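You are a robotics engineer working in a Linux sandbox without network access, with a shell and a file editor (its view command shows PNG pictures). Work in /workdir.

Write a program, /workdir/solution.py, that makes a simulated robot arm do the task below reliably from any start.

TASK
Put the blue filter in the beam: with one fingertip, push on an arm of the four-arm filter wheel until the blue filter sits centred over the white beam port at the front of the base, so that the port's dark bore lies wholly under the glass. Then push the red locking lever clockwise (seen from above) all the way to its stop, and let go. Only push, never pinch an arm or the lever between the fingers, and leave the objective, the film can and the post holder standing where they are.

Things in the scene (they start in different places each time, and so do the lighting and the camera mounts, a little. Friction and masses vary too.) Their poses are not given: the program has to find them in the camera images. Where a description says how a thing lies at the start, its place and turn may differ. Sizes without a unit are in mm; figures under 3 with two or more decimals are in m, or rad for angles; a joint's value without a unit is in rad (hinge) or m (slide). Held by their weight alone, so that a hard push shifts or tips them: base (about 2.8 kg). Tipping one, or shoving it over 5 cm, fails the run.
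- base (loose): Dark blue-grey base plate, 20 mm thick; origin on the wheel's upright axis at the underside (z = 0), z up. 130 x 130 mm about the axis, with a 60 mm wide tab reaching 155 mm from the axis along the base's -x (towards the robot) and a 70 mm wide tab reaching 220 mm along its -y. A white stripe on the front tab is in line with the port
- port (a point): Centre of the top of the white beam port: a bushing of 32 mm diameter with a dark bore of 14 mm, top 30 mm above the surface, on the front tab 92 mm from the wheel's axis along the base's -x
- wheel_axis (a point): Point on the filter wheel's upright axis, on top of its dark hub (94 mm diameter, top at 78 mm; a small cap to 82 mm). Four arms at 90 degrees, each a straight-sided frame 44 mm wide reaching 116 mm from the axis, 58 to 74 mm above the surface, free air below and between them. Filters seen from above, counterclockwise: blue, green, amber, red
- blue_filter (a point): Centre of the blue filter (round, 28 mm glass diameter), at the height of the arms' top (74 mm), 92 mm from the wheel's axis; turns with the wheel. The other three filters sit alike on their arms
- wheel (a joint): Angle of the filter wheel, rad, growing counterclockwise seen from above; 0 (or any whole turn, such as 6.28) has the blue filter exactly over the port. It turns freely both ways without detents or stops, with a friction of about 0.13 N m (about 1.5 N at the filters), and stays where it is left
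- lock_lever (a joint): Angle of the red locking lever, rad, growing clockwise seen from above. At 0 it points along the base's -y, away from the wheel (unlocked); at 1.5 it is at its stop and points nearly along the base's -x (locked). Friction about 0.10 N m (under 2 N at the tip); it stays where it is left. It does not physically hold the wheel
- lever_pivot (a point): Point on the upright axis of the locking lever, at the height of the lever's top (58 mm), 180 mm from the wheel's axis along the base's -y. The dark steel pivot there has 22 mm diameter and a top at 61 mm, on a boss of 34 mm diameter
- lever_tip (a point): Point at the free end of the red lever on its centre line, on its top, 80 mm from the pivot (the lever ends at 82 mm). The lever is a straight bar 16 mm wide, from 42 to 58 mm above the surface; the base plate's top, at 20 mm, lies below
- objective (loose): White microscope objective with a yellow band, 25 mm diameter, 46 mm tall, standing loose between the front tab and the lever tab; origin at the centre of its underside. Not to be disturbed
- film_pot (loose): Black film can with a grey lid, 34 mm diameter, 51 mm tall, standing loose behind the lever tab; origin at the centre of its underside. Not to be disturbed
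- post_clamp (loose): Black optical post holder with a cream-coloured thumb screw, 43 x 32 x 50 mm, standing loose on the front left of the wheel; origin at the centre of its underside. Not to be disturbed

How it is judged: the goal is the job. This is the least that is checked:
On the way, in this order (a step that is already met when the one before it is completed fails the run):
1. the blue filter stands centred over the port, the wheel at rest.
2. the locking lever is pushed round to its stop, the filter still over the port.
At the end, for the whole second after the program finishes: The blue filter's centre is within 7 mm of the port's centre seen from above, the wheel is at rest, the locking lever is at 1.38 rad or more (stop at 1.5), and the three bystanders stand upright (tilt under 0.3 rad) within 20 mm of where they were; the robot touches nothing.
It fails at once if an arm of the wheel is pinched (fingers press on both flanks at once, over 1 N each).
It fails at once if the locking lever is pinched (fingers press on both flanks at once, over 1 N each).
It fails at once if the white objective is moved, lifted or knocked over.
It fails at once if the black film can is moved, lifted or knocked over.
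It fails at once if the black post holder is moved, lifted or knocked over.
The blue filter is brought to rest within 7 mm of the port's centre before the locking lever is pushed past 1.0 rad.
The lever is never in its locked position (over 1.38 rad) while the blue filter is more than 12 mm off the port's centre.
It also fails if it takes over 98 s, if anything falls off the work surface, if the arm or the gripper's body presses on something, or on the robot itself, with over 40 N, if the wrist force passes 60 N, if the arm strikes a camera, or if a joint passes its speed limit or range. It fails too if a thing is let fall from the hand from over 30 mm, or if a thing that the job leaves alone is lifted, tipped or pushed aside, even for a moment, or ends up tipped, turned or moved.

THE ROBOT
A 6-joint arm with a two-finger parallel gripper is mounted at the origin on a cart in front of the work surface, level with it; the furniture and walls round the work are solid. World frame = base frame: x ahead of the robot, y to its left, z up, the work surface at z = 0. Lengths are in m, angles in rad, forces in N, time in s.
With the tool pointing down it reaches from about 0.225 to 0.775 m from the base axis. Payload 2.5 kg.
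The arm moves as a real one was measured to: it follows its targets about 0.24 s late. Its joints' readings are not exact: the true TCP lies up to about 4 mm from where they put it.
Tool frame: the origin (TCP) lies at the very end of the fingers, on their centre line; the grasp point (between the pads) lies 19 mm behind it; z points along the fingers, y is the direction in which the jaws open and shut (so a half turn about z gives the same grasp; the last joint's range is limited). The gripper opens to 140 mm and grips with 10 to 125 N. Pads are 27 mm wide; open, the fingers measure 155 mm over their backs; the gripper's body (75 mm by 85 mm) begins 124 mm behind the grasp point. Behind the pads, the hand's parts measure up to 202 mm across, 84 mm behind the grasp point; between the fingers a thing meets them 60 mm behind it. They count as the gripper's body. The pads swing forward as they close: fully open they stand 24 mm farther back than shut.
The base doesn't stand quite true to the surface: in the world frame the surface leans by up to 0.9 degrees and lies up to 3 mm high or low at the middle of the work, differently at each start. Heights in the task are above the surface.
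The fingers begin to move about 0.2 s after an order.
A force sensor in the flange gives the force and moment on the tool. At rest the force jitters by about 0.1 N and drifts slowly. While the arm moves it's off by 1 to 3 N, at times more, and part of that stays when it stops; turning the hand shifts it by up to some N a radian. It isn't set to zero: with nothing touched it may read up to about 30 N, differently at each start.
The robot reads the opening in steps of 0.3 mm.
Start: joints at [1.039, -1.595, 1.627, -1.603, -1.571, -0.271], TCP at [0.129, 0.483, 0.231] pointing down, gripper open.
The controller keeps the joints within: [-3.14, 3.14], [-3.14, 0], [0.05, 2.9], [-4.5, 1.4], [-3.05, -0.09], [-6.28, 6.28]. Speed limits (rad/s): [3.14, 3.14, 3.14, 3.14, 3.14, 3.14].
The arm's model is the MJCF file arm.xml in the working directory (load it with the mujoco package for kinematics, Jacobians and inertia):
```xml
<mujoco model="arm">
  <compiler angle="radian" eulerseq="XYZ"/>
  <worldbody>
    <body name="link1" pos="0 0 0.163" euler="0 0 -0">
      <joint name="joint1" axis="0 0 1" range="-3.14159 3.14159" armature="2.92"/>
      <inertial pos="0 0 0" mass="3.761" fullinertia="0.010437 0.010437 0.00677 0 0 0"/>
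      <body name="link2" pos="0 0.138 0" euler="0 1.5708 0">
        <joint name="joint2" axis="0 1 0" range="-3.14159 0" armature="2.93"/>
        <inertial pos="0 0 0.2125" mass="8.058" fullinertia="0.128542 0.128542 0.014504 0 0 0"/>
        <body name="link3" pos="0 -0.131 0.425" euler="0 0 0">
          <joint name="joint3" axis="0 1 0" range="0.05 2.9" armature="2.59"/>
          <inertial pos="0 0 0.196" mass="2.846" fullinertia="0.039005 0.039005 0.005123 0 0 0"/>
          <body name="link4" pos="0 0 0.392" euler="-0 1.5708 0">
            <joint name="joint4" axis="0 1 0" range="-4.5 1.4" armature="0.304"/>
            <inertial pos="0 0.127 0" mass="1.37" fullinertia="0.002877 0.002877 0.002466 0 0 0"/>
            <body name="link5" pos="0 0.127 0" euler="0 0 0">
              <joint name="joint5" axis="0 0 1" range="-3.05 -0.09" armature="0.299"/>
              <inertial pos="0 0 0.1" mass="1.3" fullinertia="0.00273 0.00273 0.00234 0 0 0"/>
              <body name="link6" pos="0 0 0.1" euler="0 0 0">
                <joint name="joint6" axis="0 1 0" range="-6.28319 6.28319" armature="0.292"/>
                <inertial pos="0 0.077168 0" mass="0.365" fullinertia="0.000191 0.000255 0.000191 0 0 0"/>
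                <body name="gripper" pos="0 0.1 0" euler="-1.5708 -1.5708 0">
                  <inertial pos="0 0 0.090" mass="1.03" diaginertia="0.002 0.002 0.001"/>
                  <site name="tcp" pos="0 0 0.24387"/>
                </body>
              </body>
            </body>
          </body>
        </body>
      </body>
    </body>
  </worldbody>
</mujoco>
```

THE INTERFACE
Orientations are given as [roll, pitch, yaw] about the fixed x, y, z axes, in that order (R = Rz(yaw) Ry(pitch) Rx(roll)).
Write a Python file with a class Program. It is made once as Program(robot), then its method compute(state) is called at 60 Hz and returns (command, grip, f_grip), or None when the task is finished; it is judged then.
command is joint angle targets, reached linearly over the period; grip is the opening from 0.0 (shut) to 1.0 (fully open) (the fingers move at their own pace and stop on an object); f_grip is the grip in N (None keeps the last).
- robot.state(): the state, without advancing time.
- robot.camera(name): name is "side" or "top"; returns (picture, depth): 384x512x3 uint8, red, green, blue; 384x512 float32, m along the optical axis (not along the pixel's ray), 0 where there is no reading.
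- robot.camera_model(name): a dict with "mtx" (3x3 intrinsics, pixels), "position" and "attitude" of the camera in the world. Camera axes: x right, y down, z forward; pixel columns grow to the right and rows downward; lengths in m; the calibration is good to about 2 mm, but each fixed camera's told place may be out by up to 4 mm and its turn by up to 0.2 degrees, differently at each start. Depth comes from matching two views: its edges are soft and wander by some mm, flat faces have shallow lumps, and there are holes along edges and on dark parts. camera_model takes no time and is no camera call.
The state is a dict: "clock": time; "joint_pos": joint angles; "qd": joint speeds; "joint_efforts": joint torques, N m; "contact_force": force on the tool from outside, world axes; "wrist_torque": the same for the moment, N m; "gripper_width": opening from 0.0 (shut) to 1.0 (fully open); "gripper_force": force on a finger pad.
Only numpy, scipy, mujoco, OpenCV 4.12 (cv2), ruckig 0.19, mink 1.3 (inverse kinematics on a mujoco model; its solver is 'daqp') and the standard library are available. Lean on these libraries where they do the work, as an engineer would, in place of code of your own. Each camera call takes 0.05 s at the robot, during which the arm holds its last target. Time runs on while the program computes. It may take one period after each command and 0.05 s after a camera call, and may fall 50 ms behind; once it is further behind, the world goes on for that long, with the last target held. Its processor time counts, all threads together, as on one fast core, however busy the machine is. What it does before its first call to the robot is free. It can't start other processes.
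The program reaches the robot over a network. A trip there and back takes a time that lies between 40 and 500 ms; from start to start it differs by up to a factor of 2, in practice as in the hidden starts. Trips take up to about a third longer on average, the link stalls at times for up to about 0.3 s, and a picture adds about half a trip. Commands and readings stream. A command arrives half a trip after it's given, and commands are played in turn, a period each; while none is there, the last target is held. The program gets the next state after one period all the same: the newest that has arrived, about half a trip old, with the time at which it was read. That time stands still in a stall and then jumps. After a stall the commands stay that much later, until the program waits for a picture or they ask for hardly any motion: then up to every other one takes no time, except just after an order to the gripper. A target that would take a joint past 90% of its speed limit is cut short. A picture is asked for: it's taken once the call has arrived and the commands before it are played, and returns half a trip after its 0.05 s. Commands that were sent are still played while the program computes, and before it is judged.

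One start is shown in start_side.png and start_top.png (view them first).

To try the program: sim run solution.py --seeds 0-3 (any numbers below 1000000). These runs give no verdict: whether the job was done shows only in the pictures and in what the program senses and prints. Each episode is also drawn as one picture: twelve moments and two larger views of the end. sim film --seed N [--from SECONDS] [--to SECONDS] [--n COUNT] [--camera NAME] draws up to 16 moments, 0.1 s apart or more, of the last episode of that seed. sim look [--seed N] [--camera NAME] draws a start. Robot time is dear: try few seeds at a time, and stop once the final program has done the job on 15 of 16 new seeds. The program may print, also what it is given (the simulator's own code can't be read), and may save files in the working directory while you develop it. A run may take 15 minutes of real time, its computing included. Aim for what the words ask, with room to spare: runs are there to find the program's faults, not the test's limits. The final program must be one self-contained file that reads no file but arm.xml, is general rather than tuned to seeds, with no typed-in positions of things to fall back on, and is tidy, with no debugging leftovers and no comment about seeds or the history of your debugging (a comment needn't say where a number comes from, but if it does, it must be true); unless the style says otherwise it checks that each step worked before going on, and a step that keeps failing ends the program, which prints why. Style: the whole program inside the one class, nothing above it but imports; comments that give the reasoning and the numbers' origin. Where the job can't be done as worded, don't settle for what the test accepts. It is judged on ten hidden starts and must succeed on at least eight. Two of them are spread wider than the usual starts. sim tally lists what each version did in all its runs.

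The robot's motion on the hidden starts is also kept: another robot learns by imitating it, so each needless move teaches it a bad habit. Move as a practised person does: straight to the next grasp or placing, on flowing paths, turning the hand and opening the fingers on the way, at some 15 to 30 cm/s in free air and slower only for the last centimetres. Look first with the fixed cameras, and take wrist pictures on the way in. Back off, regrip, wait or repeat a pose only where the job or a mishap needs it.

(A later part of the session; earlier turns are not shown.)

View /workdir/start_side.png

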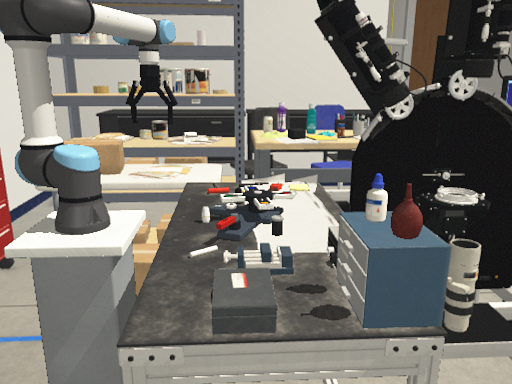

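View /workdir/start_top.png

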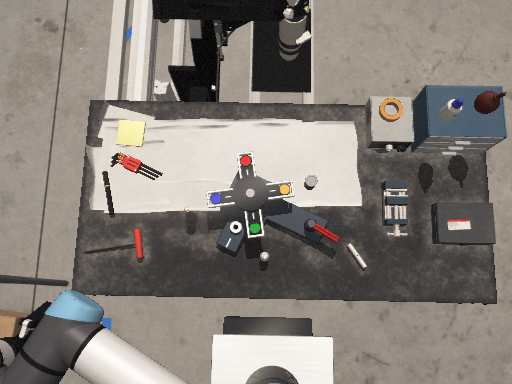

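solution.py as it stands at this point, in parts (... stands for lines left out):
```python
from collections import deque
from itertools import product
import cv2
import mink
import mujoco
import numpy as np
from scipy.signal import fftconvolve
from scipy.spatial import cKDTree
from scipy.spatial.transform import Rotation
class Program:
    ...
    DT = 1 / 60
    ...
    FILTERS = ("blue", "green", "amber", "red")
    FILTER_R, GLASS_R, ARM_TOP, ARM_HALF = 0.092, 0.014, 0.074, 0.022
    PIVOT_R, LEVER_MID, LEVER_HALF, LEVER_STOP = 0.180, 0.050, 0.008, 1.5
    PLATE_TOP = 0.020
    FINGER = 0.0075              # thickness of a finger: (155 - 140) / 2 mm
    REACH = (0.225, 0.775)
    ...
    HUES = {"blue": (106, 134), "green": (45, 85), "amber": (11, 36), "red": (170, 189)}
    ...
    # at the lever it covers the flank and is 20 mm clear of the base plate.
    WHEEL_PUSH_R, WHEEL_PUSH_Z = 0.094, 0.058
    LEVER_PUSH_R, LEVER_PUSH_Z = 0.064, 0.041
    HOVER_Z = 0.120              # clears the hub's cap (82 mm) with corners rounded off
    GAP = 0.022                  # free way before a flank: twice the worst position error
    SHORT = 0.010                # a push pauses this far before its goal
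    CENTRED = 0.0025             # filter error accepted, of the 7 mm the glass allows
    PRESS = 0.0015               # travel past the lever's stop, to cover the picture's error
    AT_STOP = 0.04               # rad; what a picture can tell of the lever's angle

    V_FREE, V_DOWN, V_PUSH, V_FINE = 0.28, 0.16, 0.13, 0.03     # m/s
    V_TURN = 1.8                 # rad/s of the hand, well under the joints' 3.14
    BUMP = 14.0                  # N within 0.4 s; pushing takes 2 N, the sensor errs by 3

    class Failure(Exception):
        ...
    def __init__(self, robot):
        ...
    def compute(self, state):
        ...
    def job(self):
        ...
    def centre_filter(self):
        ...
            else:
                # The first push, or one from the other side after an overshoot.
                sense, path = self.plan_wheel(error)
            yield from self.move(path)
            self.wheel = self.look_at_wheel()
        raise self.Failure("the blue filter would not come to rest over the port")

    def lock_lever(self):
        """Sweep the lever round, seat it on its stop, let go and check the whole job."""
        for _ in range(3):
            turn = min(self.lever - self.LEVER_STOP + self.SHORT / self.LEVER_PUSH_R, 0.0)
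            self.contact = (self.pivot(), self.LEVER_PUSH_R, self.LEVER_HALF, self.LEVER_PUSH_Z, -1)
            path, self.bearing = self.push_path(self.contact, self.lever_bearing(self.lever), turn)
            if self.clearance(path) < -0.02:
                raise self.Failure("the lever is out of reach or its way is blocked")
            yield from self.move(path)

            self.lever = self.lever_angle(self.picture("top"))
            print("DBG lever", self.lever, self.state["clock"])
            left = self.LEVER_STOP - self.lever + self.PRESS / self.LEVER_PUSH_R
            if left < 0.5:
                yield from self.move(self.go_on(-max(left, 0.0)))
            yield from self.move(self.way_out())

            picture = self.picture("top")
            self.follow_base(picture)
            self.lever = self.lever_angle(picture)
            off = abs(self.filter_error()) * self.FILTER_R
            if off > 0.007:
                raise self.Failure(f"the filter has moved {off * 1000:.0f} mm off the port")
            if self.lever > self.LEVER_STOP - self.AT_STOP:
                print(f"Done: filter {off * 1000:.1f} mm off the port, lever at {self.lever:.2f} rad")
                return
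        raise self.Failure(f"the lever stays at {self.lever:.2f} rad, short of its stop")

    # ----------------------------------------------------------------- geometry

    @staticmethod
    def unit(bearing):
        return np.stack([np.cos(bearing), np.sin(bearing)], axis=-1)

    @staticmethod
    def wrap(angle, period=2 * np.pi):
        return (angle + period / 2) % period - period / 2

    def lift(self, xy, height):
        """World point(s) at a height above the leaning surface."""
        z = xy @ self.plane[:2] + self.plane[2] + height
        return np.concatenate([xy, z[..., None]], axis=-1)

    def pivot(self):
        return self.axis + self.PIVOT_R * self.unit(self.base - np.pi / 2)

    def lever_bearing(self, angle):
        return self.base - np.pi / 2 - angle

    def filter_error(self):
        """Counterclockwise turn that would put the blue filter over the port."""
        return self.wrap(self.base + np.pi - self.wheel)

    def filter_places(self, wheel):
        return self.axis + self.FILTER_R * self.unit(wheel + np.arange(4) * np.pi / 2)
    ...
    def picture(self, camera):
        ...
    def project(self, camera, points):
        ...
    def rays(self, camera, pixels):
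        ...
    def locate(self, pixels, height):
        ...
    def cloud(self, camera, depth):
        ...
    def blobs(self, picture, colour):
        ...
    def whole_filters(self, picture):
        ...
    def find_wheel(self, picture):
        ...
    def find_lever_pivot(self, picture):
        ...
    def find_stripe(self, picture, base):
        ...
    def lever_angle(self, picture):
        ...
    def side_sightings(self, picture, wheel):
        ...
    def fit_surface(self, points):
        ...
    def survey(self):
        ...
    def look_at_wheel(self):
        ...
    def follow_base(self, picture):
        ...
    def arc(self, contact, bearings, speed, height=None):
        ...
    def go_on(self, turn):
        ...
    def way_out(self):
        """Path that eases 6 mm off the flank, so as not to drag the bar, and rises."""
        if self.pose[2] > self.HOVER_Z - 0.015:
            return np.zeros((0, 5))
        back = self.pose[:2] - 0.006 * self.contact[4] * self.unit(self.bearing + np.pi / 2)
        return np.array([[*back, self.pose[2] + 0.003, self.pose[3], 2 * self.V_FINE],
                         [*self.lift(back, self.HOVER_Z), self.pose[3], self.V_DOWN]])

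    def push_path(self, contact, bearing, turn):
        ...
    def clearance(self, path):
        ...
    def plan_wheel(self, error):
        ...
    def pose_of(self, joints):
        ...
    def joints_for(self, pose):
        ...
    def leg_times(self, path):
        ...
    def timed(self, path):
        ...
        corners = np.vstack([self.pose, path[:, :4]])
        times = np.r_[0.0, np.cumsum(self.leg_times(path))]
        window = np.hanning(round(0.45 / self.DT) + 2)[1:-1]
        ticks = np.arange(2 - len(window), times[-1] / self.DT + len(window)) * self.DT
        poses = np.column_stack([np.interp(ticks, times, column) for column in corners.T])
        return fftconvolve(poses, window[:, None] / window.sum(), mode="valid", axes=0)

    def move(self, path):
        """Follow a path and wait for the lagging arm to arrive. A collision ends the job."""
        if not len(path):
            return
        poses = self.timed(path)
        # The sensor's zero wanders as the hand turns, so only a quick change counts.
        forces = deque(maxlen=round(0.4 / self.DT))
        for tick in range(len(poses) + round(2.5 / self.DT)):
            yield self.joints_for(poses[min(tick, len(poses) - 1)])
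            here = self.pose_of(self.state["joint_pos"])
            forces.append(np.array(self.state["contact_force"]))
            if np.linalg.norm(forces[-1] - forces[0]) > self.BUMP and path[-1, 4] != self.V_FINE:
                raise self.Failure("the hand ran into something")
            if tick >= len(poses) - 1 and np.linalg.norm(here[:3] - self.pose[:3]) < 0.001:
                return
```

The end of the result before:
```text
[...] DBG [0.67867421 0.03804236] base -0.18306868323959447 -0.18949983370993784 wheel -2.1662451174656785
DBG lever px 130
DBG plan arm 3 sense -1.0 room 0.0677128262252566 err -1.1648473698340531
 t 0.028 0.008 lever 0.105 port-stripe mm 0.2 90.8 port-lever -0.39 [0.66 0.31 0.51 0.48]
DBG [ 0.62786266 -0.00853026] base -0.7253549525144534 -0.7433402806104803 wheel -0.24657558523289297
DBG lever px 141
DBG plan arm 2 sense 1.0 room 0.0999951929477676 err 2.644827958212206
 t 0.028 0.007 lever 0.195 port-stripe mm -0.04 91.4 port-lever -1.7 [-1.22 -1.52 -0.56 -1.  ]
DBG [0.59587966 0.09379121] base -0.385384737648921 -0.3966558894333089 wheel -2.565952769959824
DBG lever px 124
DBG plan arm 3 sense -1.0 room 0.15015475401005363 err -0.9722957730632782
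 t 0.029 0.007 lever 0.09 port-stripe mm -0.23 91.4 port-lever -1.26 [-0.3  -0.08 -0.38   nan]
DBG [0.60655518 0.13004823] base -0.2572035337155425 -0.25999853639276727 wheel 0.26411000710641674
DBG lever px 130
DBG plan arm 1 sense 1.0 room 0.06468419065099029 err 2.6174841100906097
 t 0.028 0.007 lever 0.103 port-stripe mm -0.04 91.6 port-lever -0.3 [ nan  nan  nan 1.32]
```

```bash
cd /workdir; python - <<'E'
s=open('solution.py').read()
s=s.replace('''            self.contact = (self.pivot(), self.LEVER_PUSH_R, self.LEVER_HALF, self.LEVER_PUSH_Z, -1)
            path, self.bearing = self.push_path(self.contact, self.lever_bearing(self.lever), turn)
            if self.clearance(path) < -0.02:
                raise self.Failure("the lever is out of reach or its way is blocked")
''','''            contact = (self.pivot(), self.LEVER_PUSH_R, self.LEVER_HALF, self.LEVER_PUSH_Z, -1)
            path, end = self.push_path(contact, self.lever_bearing(self.lever), turn)
            print("DBG lever room", self.clearance(path), self.lever)
            if self.clearance(path) < -0.02:
                raise self.Failure("the lever is out of reach or its way is blocked")
            self.contact, self.bearing = contact, end
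''')
s=s.replace('''        back = self.pose[:2] - 0.006 * self.contact[4] * self.unit(self.bearing + np.pi / 2)
''','''        centre, sense = self.contact[0], self.contact[4]
        outward = np.sign(self.unit(self.pose[3]) @ (self.pose[:2] - centre))
        back = self.pose[:2] - 0.006 * sense * outward * self.unit(self.pose[3] + np.pi / 2)
''')
open('solution.py','w').write(s)
E
cat > dev/wrap.txt <<'E'

import pickle, time
_P = Program
class _R:
    def __init__(s, r): s.r=r; s.pics=[]
    def state(s): return s.r.state()
    def camera_model(s,n): return s.r.camera_model(n)
    def camera(s,n):
        x=s.r.camera(n); s.pics.append((n,x,s.r.state()['clock'])); return x
class Program(_P):
    def __init__(s, r):
        s.log=[]; s.s0=r.state(); super().__init__(_R(r))
    def compute(s, st):
        o=super().compute(st)
        s.log.append((st,s.pose.copy(),s.pose_of(st['joint_pos'])))
        if o is None:
            n='data/run_%.3f_%.3f.pkl'%tuple(s.cameras['top'][2][:2]); print(n)
            pickle.dump(dict(log=s.log,pics=s.robot.pics,s0=s.s0,top_m=s.robot.camera_model('top'),side_m=s.robot.camera_model('side')),open(n,'wb'))
        return o
E
cat solution.py dev/wrap.txt > dev/logged.py; sim run dev/logged.py --seeds 0-1
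```

```text
seed 0: ran (12.12 s)
  peaks (forces smoothed over 0.04 s; joint_speed as a share of its limit): {'wrist_N': 3.3, 'joint_speed': 0.57}
  printed:
    DBG [0.49482204 0.14217935] base -0.07220594051388862 -0.07867284306150356 wheel 1.4537644792904492
    DBG lever px 135
    DBG filter error mm 148.04 0.0
    DBG plan arm 1 sense 1.0 room 0.19132318592388212 err 1.6091553312378402
    DBG top turns [ 9.5   9.61 10.07]
    DBG filter error mm 9.73 4.425
    DBG top turns [-0.48  0.22 -0.01]
    DBG filter error mm -0.09 5.65
    DBG lever room 0.19923313161286546 0.2825815624084404
    Stopped: the lever cannot be seen
    data/run_0.256_0.062.pkl
seed 1: ran (12.32 s)
  peaks (forces smoothed over 0.04 s; joint_speed as a share of its limit): {'wrist_N': 4.95, 'joint_speed': 0.54}
  printed:
    DBG [0.50065355 0.18806545] base 0.6644675357839613 0.662901204161967 wheel -0.2528527268213905
    DBG lever px 124
    DBG filter error mm -204.78 0.0
    DBG plan arm 1 sense -1.0 room 0.1262387062426695 err -2.2258387226064356
    DBG top turns [-9.64 -9.28 -9.25]
    DBG filter error mm -9.39 4.8
    DBG top turns [0.59 0.77 0.67]
    DBG filter error mm 0.68 5.9417
    DBG lever room 0.047724945468904184 0.11994036745835149
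    Stopped: the lever cannot be seen
    data/run_0.274_0.063.pkl
seed 0 drawn, picture: /workdir/pics/film_8_0.png
seed 1 drawn, picture: /workdir/pics/film_8_1.png
2 run
```

View /workdir/pics/film_8_0.png

```bash
cd /workdir; cat > dev/pics.py <<'E'
import pickle,sys,cv2,numpy as np
rows=[]
for f in sys.argv[1:]:
    d=pickle.load(open(f,'rb'));I=[cv2.resize(x[0][70:300,130:420,::-1],None,fx=1.6,fy=1.6,interpolation=2) for n,x,t in d['pics'][2:]][-4:]
    I+=[I[0]*0]*(4-len(I));rows.append(np.hstack(I))
cv2.imwrite('/tmp/a.png',np.vstack(rows))
E
python dev/pics.py data/run*
```

View /tmp/a.png

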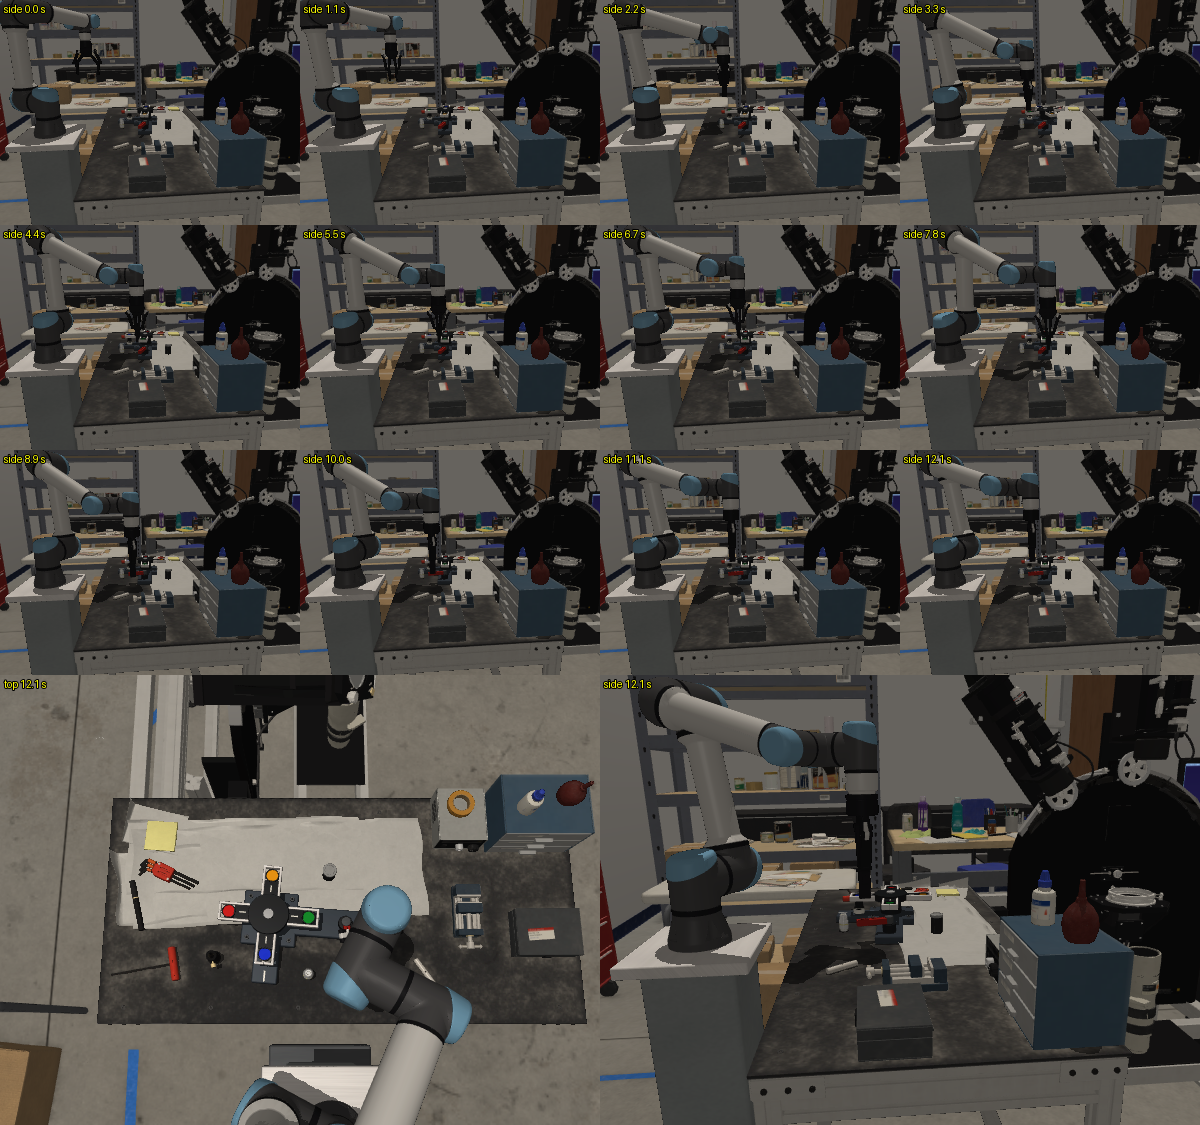

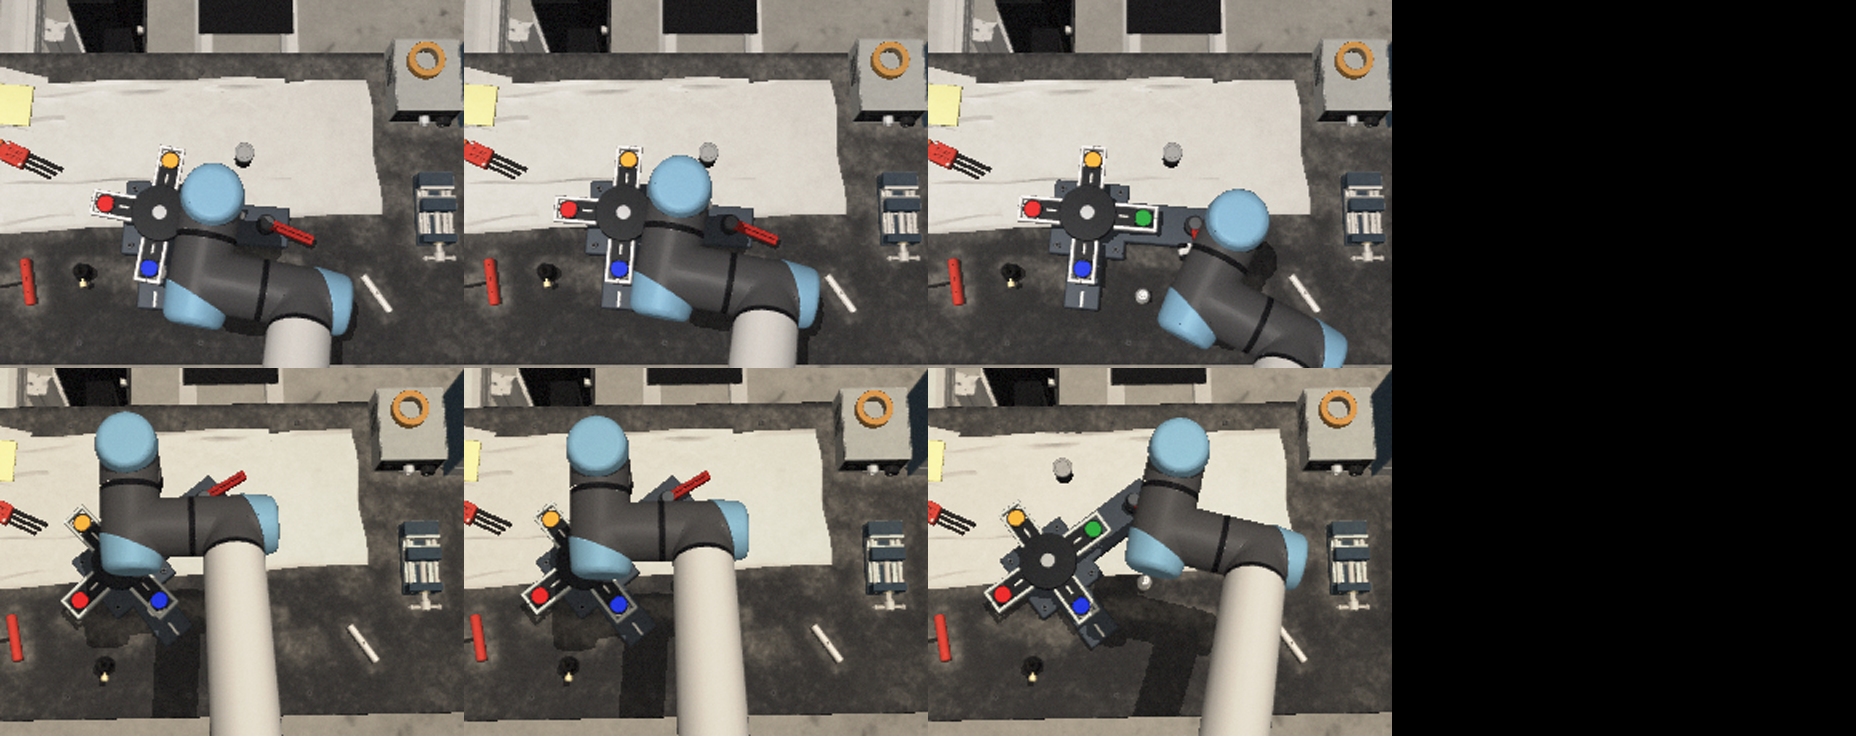

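```bash
cd /workdir; cat > dev/plot.py <<'E'
import pickle,sys,cv2,numpy as np
rows=[]
def panel(t,Y,lo,hi,step,name):
    im=np.full((220,1700,3),255,np.uint8);X=lambda t:(t/16*1700)
    for g in np.arange(lo,hi+1e-9,step):
        y=int(210-(g-lo)/(hi-lo)*200);cv2.line(im,(0,y),(1700,y),(220,)*3);cv2.putText(im,'%g'%round(g,3),(0,y),0,.35,(0,0,0))
    for g in range(16): cv2.line(im,(int(X(g)),0),(int(X(g)),220),(220,)*3);cv2.putText(im,str(g),(int(X(g)),218),0,.35,(0,0,0))
    for y,c in zip(Y.T,[(0,0,255),(0,160,0),(255,0,0),(0,0,0)]): cv2.polylines(im,[np.c_[X(t),210-(y-lo)/(hi-lo)*200].astype(np.int32)],False,c)
    cv2.putText(im,name,(60,15),0,.5,(0,0,0));return im
for f in sys.argv[1:]:
    L=pickle.load(open(f,'rb'))['log'][1:];t=np.array([l[0]['clock'] for l in L]);F=np.array([l[0]['contact_force'] for l in L]);F-=F[0]
    C=np.array([l[1] for l in L]);M=np.array([l[2] for l in L]);yaw=C[:,3]
    Ft=np.c_[F[:,0]*np.cos(yaw)+F[:,1]*np.sin(yaw),-F[:,0]*np.sin(yaw)+F[:,1]*np.cos(yaw),F[:,2]]
    V=np.c_[np.linalg.norm(np.diff(C[:,:3],axis=0),axis=1)*60,np.linalg.norm(np.diff(M[:,:3],axis=0),axis=1)*60,M[1:,2],[l[0]['gripper_width']*.3 for l in L[1:]]]
    rows+=[panel(t,Ft,-12,12,2,f+' F radial/tangent/z'),panel(t[1:],V,0,.35,.05,'v cmd, v meas, z, grip')]
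cv2.imwrite('/tmp/a.png',np.vstack(rows))
E
python dev/plot.py data/run*
```

View /tmp/a.png

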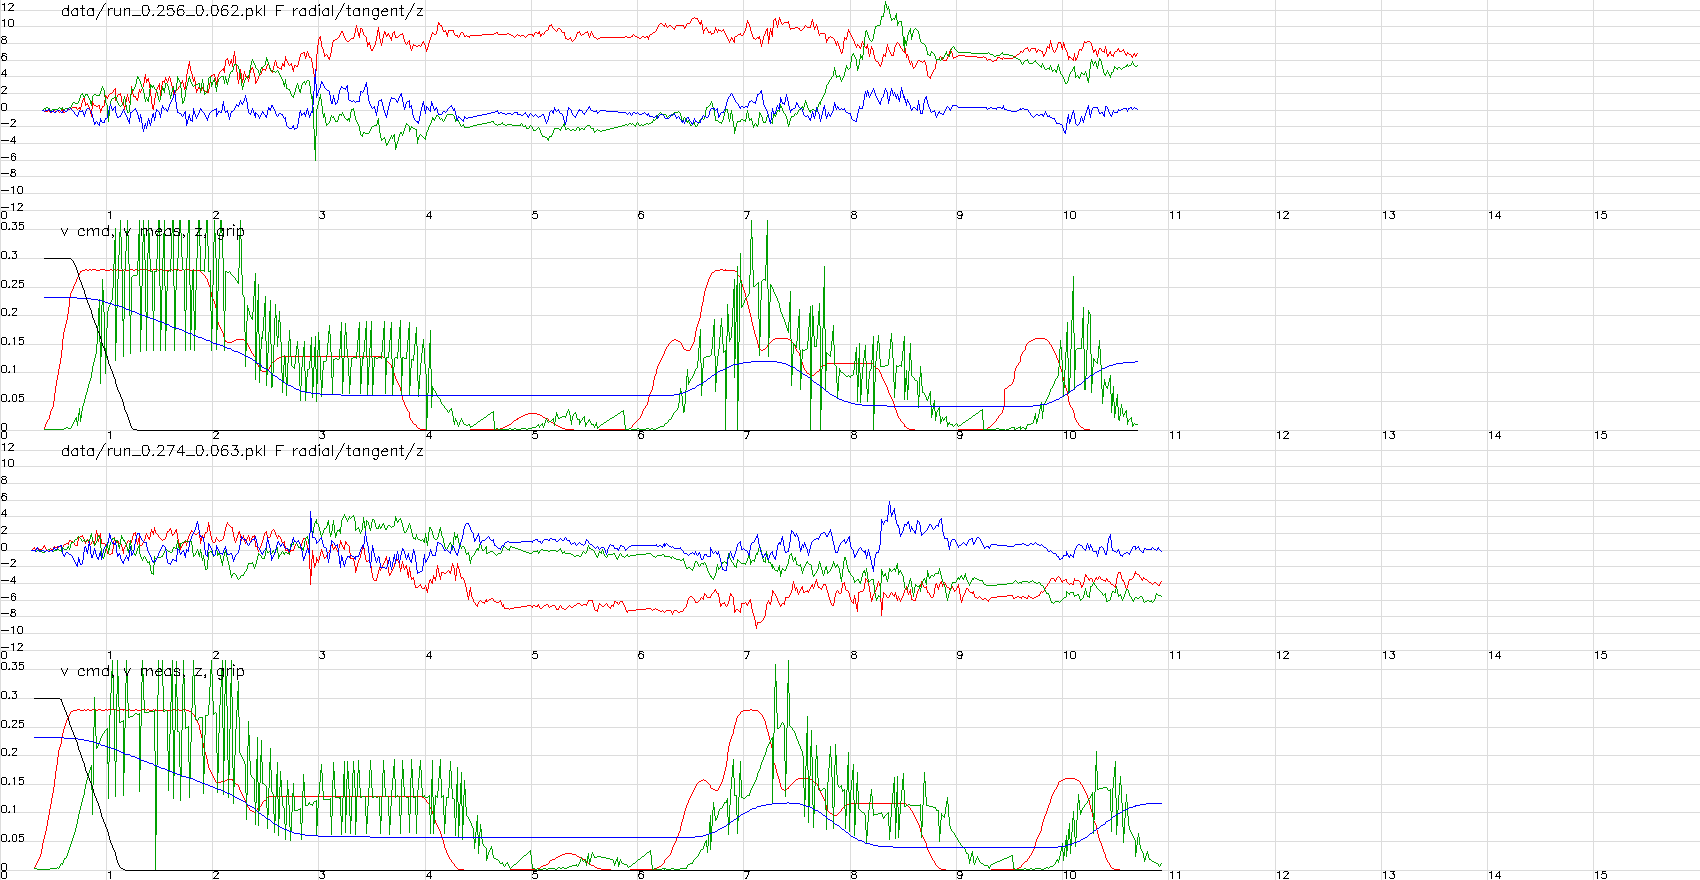

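```bash
cd /workdir; python - <<'E'
s=open('solution.py').read()
a=s.index('    def lock_lever');b=s.index('    # ----------------------------------------------------------------- geometry')
s=s[:a]+'''    def lock_lever(self):
        """Sweep the lever round, feel for its stop, let go and check the whole job."""
        doubt = self.SHORT / self.LEVER_PUSH_R
        for _ in range(3):
            contact = (self.pivot(), self.LEVER_PUSH_R, self.LEVER_HALF, self.LEVER_PUSH_Z, -1)
            sweep = min(self.lever - self.LEVER_STOP + doubt, 0.0)
            path, end = self.push_path(contact, self.lever_bearing(self.lever), sweep)
            print("DBG lever room", self.clearance(path), self.lever)
            if self.clearance(path) < -0.02:
                raise self.Failure("the lever is out of reach or its way is blocked")
            creep = self.arc(contact, np.linspace(end, self.lever_bearing(self.LEVER_STOP + doubt), 9)[1:],
                             self.V_FEEL)
            creep[:, 3] += path[-1, 3] - end
            self.contact = contact
            yield from self.move(np.vstack([path, creep]), self.stop_feeler(creep))

            # Rise and swing out from the wheel, so that the wrist uncovers the lever.
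            out = self.way_out()
            aside = out[-1].copy()
            swing = Rotation.from_euler("z", -self.ASIDE / np.hypot(*aside[:2]))
            aside[:3] = swing.apply(aside[:3]) + [0, 0, 0.02]
            aside[4] = self.V_FREE
            yield from self.move(np.vstack([out, aside]))

            picture = self.picture("top")
            self.follow_base(picture)
            self.lever = self.lever_angle(picture)
            off = abs(self.filter_error()) * self.FILTER_R
            if off > 0.007:
                raise self.Failure(f"the filter has moved {off * 1000:.0f} mm off the port")
            if self.lever > self.LEVER_STOP - self.AT_STOP:
                print(f"Done: filter {off * 1000:.1f} mm off the port, lever at {self.lever:.3f} rad")
                return
        raise self.Failure(f"the lever stays at {self.lever:.2f} rad, short of its stop")

    def stop_feeler(self, creep):
        """A test, called each period with the measured pose, for the lever meeting its stop."""
        ahead = creep[-1, :2] - creep[0, :2]
        ahead /= np.linalg.norm(ahead)
        pushes = deque(maxlen=round(0.7 / self.DT))

        def met(here):
            pushes.append(-self.state["contact_force"][:2] @ ahead)
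            if np.linalg.norm(here[:3] - creep[:, :3], axis=1).min() > 0.003:
                return False
            recent = list(pushes)
            return np.median(recent[-3:]) - np.median(recent[:18]) > self.STOP_FORCE
        return met

'''+s[b:]
s=s.replace('''    PRESS = 0.0015               # travel past the lever's stop, to cover the picture's error
''','''    ASIDE = 0.07                 # from the lever to where the wrist no longer hides it
''')
s=s.replace('''    V_TURN =''','''    V_FEEL = 0.012               # orders act about 0.3 s late: 3 to 4 mm of overrun at the stop
    STOP_FORCE = 4.5             # N over the push before; at a creep the sensor errs by 1 N
    V_TURN =''')
s=s.replace('def move(self, path):','def move(self, path, until=None):')
s=s.replace('''            if np.linalg.norm(forces[-1] - forces[0]) > self.BUMP and path[-1, 4] != self.V_FINE:
''','''            if until and until(here):
                print("DBG felt; to go mm", np.linalg.norm(here[:2]-poses[-1,:2])*1000, self.state["clock"])
                self.pose[:3] = here[:3]        # drop the lead that the targets have on the arm
                return
            if np.linalg.norm(forces[-1] - forces[0]) > self.BUMP:
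''')
open('solution.py','w').write(s)
E
rm data/run*; cat solution.py dev/wrap.txt > dev/logged.py; sim run dev/logged.py --seeds 1-3; python dev/plot.py data/run*; cp /tmp/a.png /tmp/b.png; python dev/pics.py data/run*
```

View /tmp/b.png

View /tmp/a.png

```text
seed 1: ran (14.28 s, 0.06 s of it while the program computed)
  peaks (forces smoothed over 0.04 s; joint_speed as a share of its limit): {'wrist_N': 5.87, 'joint_speed': 0.54}
  printed:
    DBG [0.50065355 0.18806545] base 0.6644675357839613 0.662901204161967 wheel -0.2528527268213905
    DBG lever px 124
    DBG filter error mm -204.78 0.0
    DBG plan arm 1 sense -1.0 room 0.1262387062426695 err -2.2258387226064356
    DBG top turns [-9.64 -9.28 -9.25]
    DBG filter error mm -9.39 4.8
    DBG top turns [0.59 0.77 0.67]
    DBG filter error mm 0.68 5.9417
    DBG lever room 0.047724945468904184 0.11994036745835149
    DBG axis shift [-4.08083645 11.22323488]
    DBG base shift -0.06753439163893582
    DBG lever px 120
    Done: filter 0.9 mm off the port, lever at 1.492 rad
    data/run_0.274_0.063.pkl
seed 2: ran (15.37 s)
  peaks (forces smoothed over 0.04 s; joint_speed as a share of its limit): {'wrist_N': 6.46, 'joint_speed': 0.56}
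  printed:
    DBG [ 0.62777979 -0.00854825] base -0.724112222604469 -0.743936117702921 wheel -0.24654789315682032
    DBG lever px 142
    DBG filter error mm 243.27 0.0
    DBG plan arm 2 sense 1.0 room 0.10012417633644566 err 2.6442044290436924
    DBG top turns [9.01 8.84 8.98]
    DBG filter error mm 8.95 5.7917
    DBG top turns [-0.11 -0.63 -0.17]
    DBG filter error mm -0.3 6.9417
    DBG lever room 0.09570412454126109 0.19050520615113065
    DBG axis shift [8.67767794 4.13857342]
    DBG base shift -0.051841009983268904
    DBG lever px 121
    Done: filter 0.7 mm off the port, lever at 1.505 rad
    data/run_0.238_0.041.pkl
seed 3: ran (14.97 s)
  peaks (forces smoothed over 0.04 s; joint_speed as a share of its limit): {'wrist_N': 4.58, 'joint_speed': 0.58}
  printed:
    DBG [0.67871939 0.03807987] base -0.18358525125891312 -0.1891730745937447 wheel -2.1663941170249013
    DBG lever px 130
    DBG filter error mm -107.12 0.0
    DBG plan arm 3 sense -1.0 room 0.0824043845697632 err -1.1643716111586357
    DBG top turns [-12.25]
    DBG filter error mm -12.25 4.7833
    DBG top turns [0.06 0.88]
    DBG filter error mm 0.47 6.0417
    DBG lever room 0.03754253908317387 0.1089311028567508
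    DBG axis shift [2.96087298 4.45894147]
    DBG base shift -0.040887544032146006
    DBG lever px 111
    Done: filter 0.7 mm off the port, lever at 1.490 rad
    data/run_0.237_0.049.pkl
seed 1 drawn, picture: /workdir/pics/film_11_1.png
seed 2 drawn, picture: /workdir/pics/film_11_2.png
seed 3 drawn, picture: /workdir/pics/film_11_3.png
3 run
```

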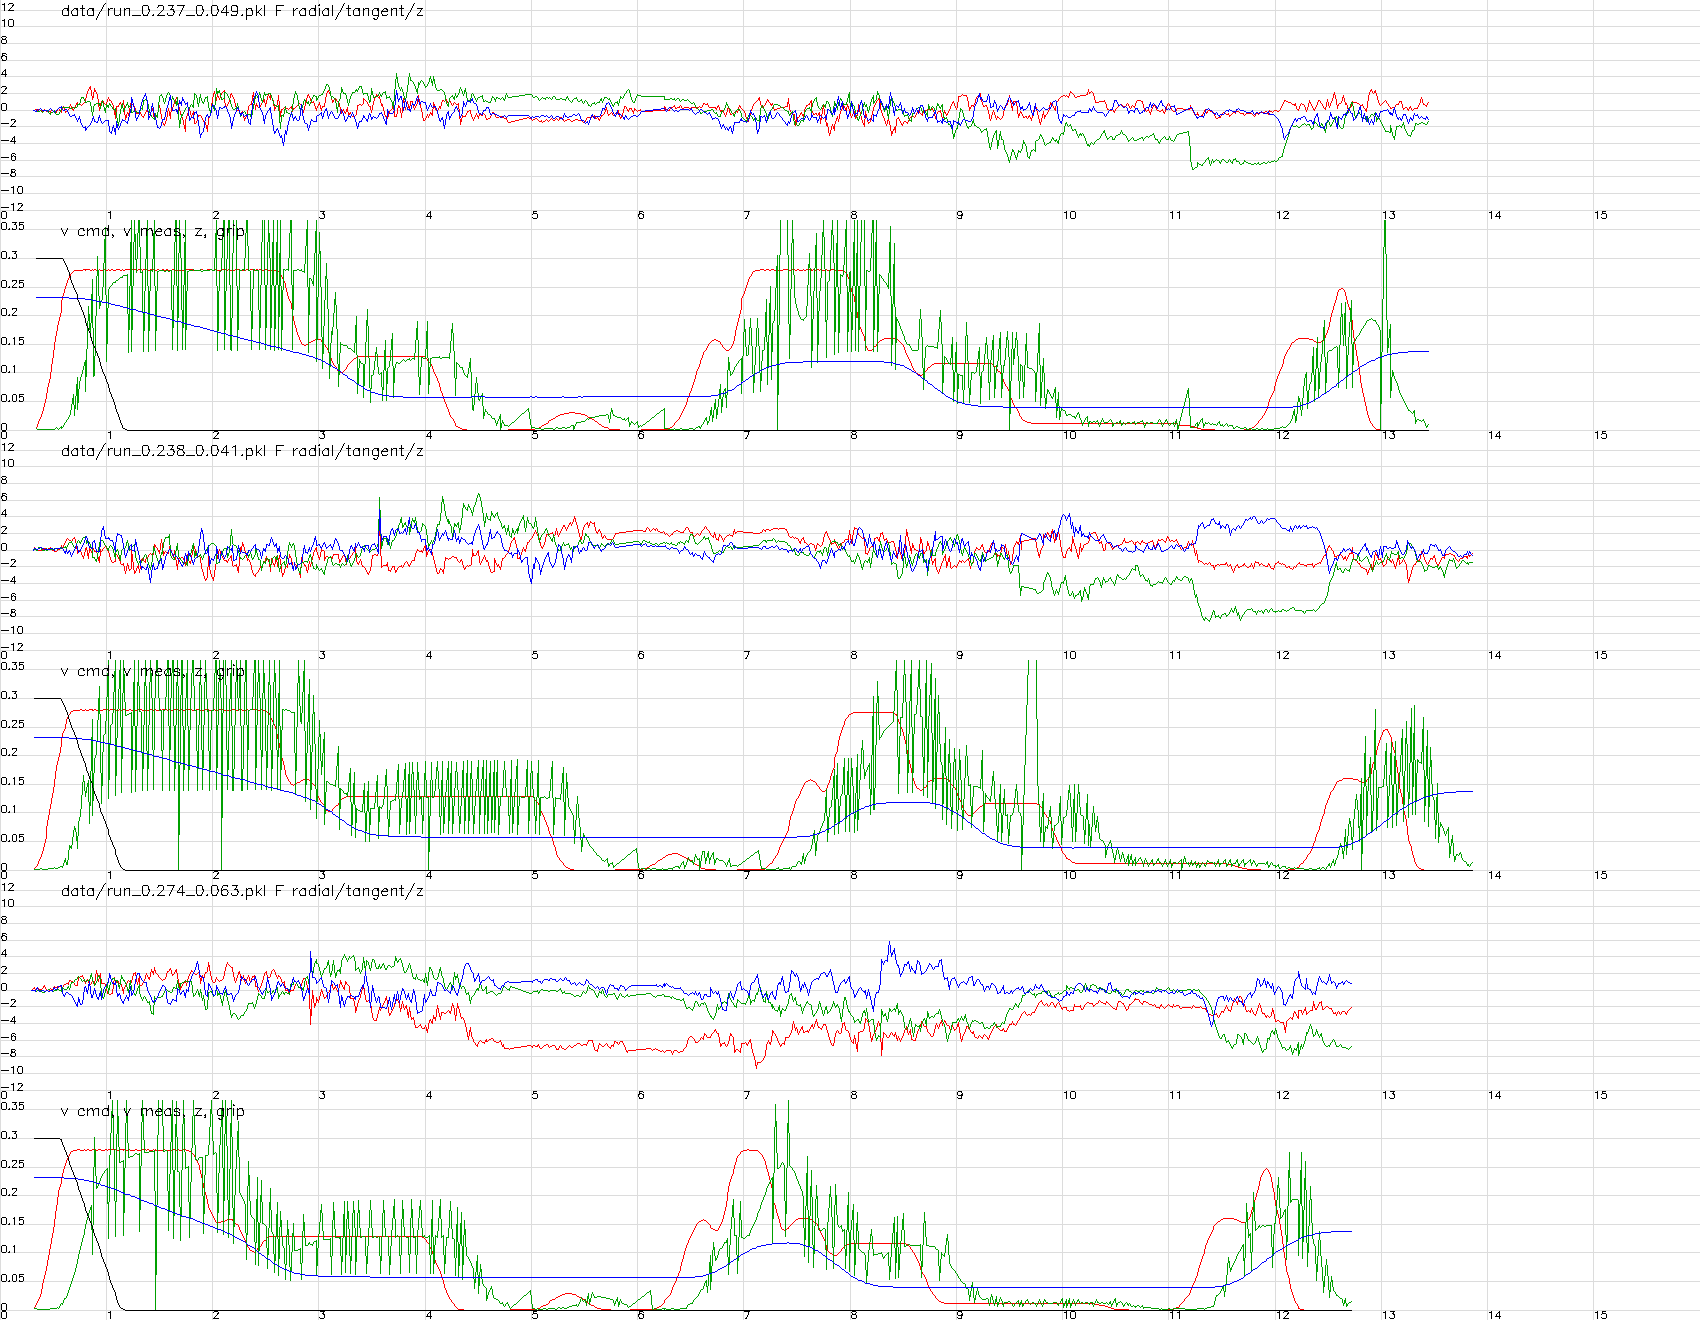

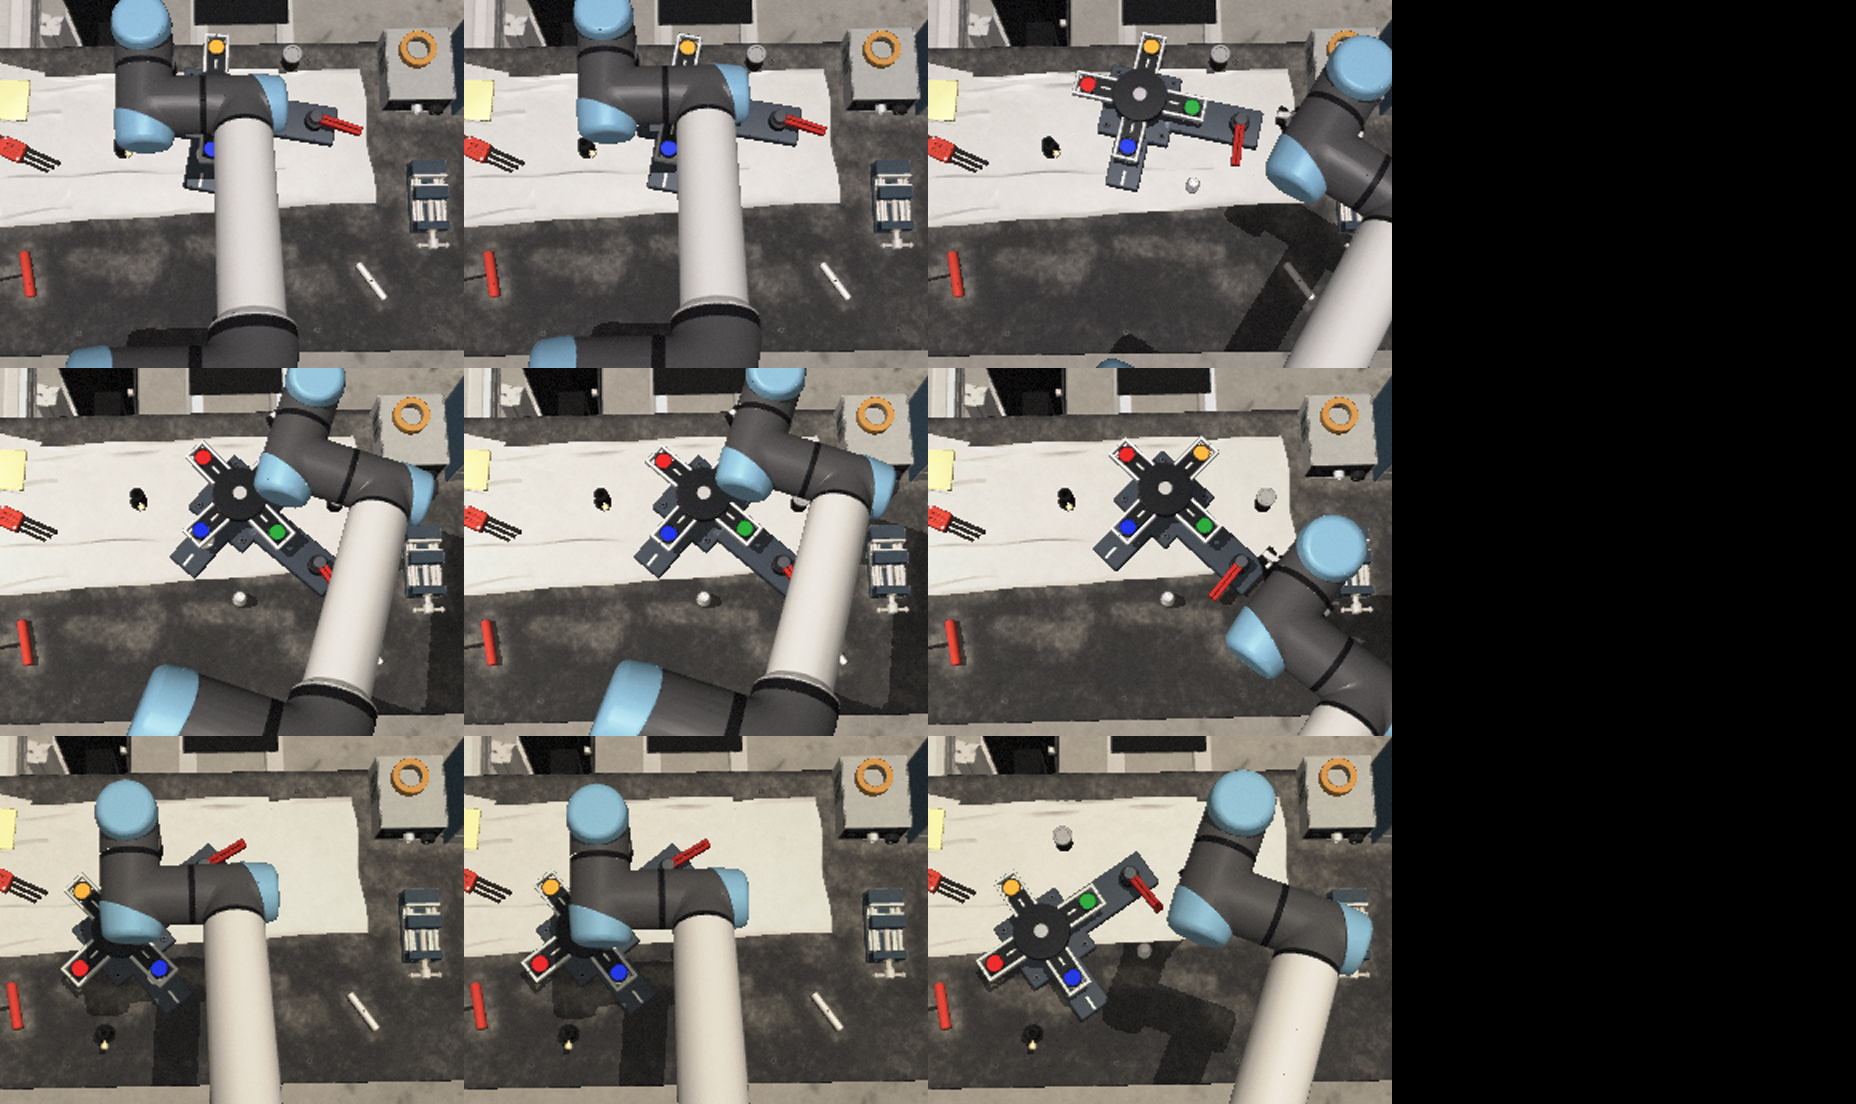

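```bash
cd /workdir; cat > dev/plot2.py <<'E'
import pickle,sys,cv2,numpy as np
rows=[]
for f in sys.argv[1:]:
    L=pickle.load(open(f,'rb'))['log'][1:];t=np.array([l[0]['clock'] for l in L]);F=np.array([l[0]['contact_force'] for l in L]);T=np.array([l[0]['wrist_torque'] for l in L])
    C=np.array([l[1] for l in L]);M=np.array([l[2] for l in L])
    low=np.nonzero(M[:,2]<M[:,2].min()+.003)[0];i0,i1=low[0]-30,min(low[-1]+20,len(t)-1);j=low[-1]-20
    a=M[j,:2]-M[j-50,:2];a/=np.linalg.norm(a)
    fp=-F[:,:2]@a;tp=-(T[:,0]*a[1]-T[:,1]*a[0])/.244
    im=np.full((300,1700,3),255,np.uint8);X=lambda x:(x-t[i0])*330
    for g in range(-6,10):
        y=180-g*18;cv2.line(im,(0,y),(1700,y),(220,)*3);cv2.putText(im,str(g),(0,y),0,.35,(0,0,0))
    for g in np.arange(0,30,.5): cv2.line(im,(int(X(g)),0),(int(X(g)),300),(220,)*3);cv2.putText(im,str(g),(int(X(g)),298),0,.35,(0,0,0))
    for y,c in((fp-fp[i0:i0+20].mean(),(0,0,255)),(tp-tp[i0:i0+20].mean(),(255,0,0)),((M[:,:2]-M[j,:2])@a*200,(0,150,0))):
        cv2.polylines(im,[np.c_[X(t),180-18*y][i0:i1].astype(np.int32)],False,c)
    cv2.putText(im,f+' red F, blue T/0.244, green pos/5mm',(60,15),0,.5,(0,0,0));rows.append(im)
cv2.imwrite('/tmp/a.png',np.vstack(rows))
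E
python dev/plot2.py data/run*
```

View /tmp/a.png

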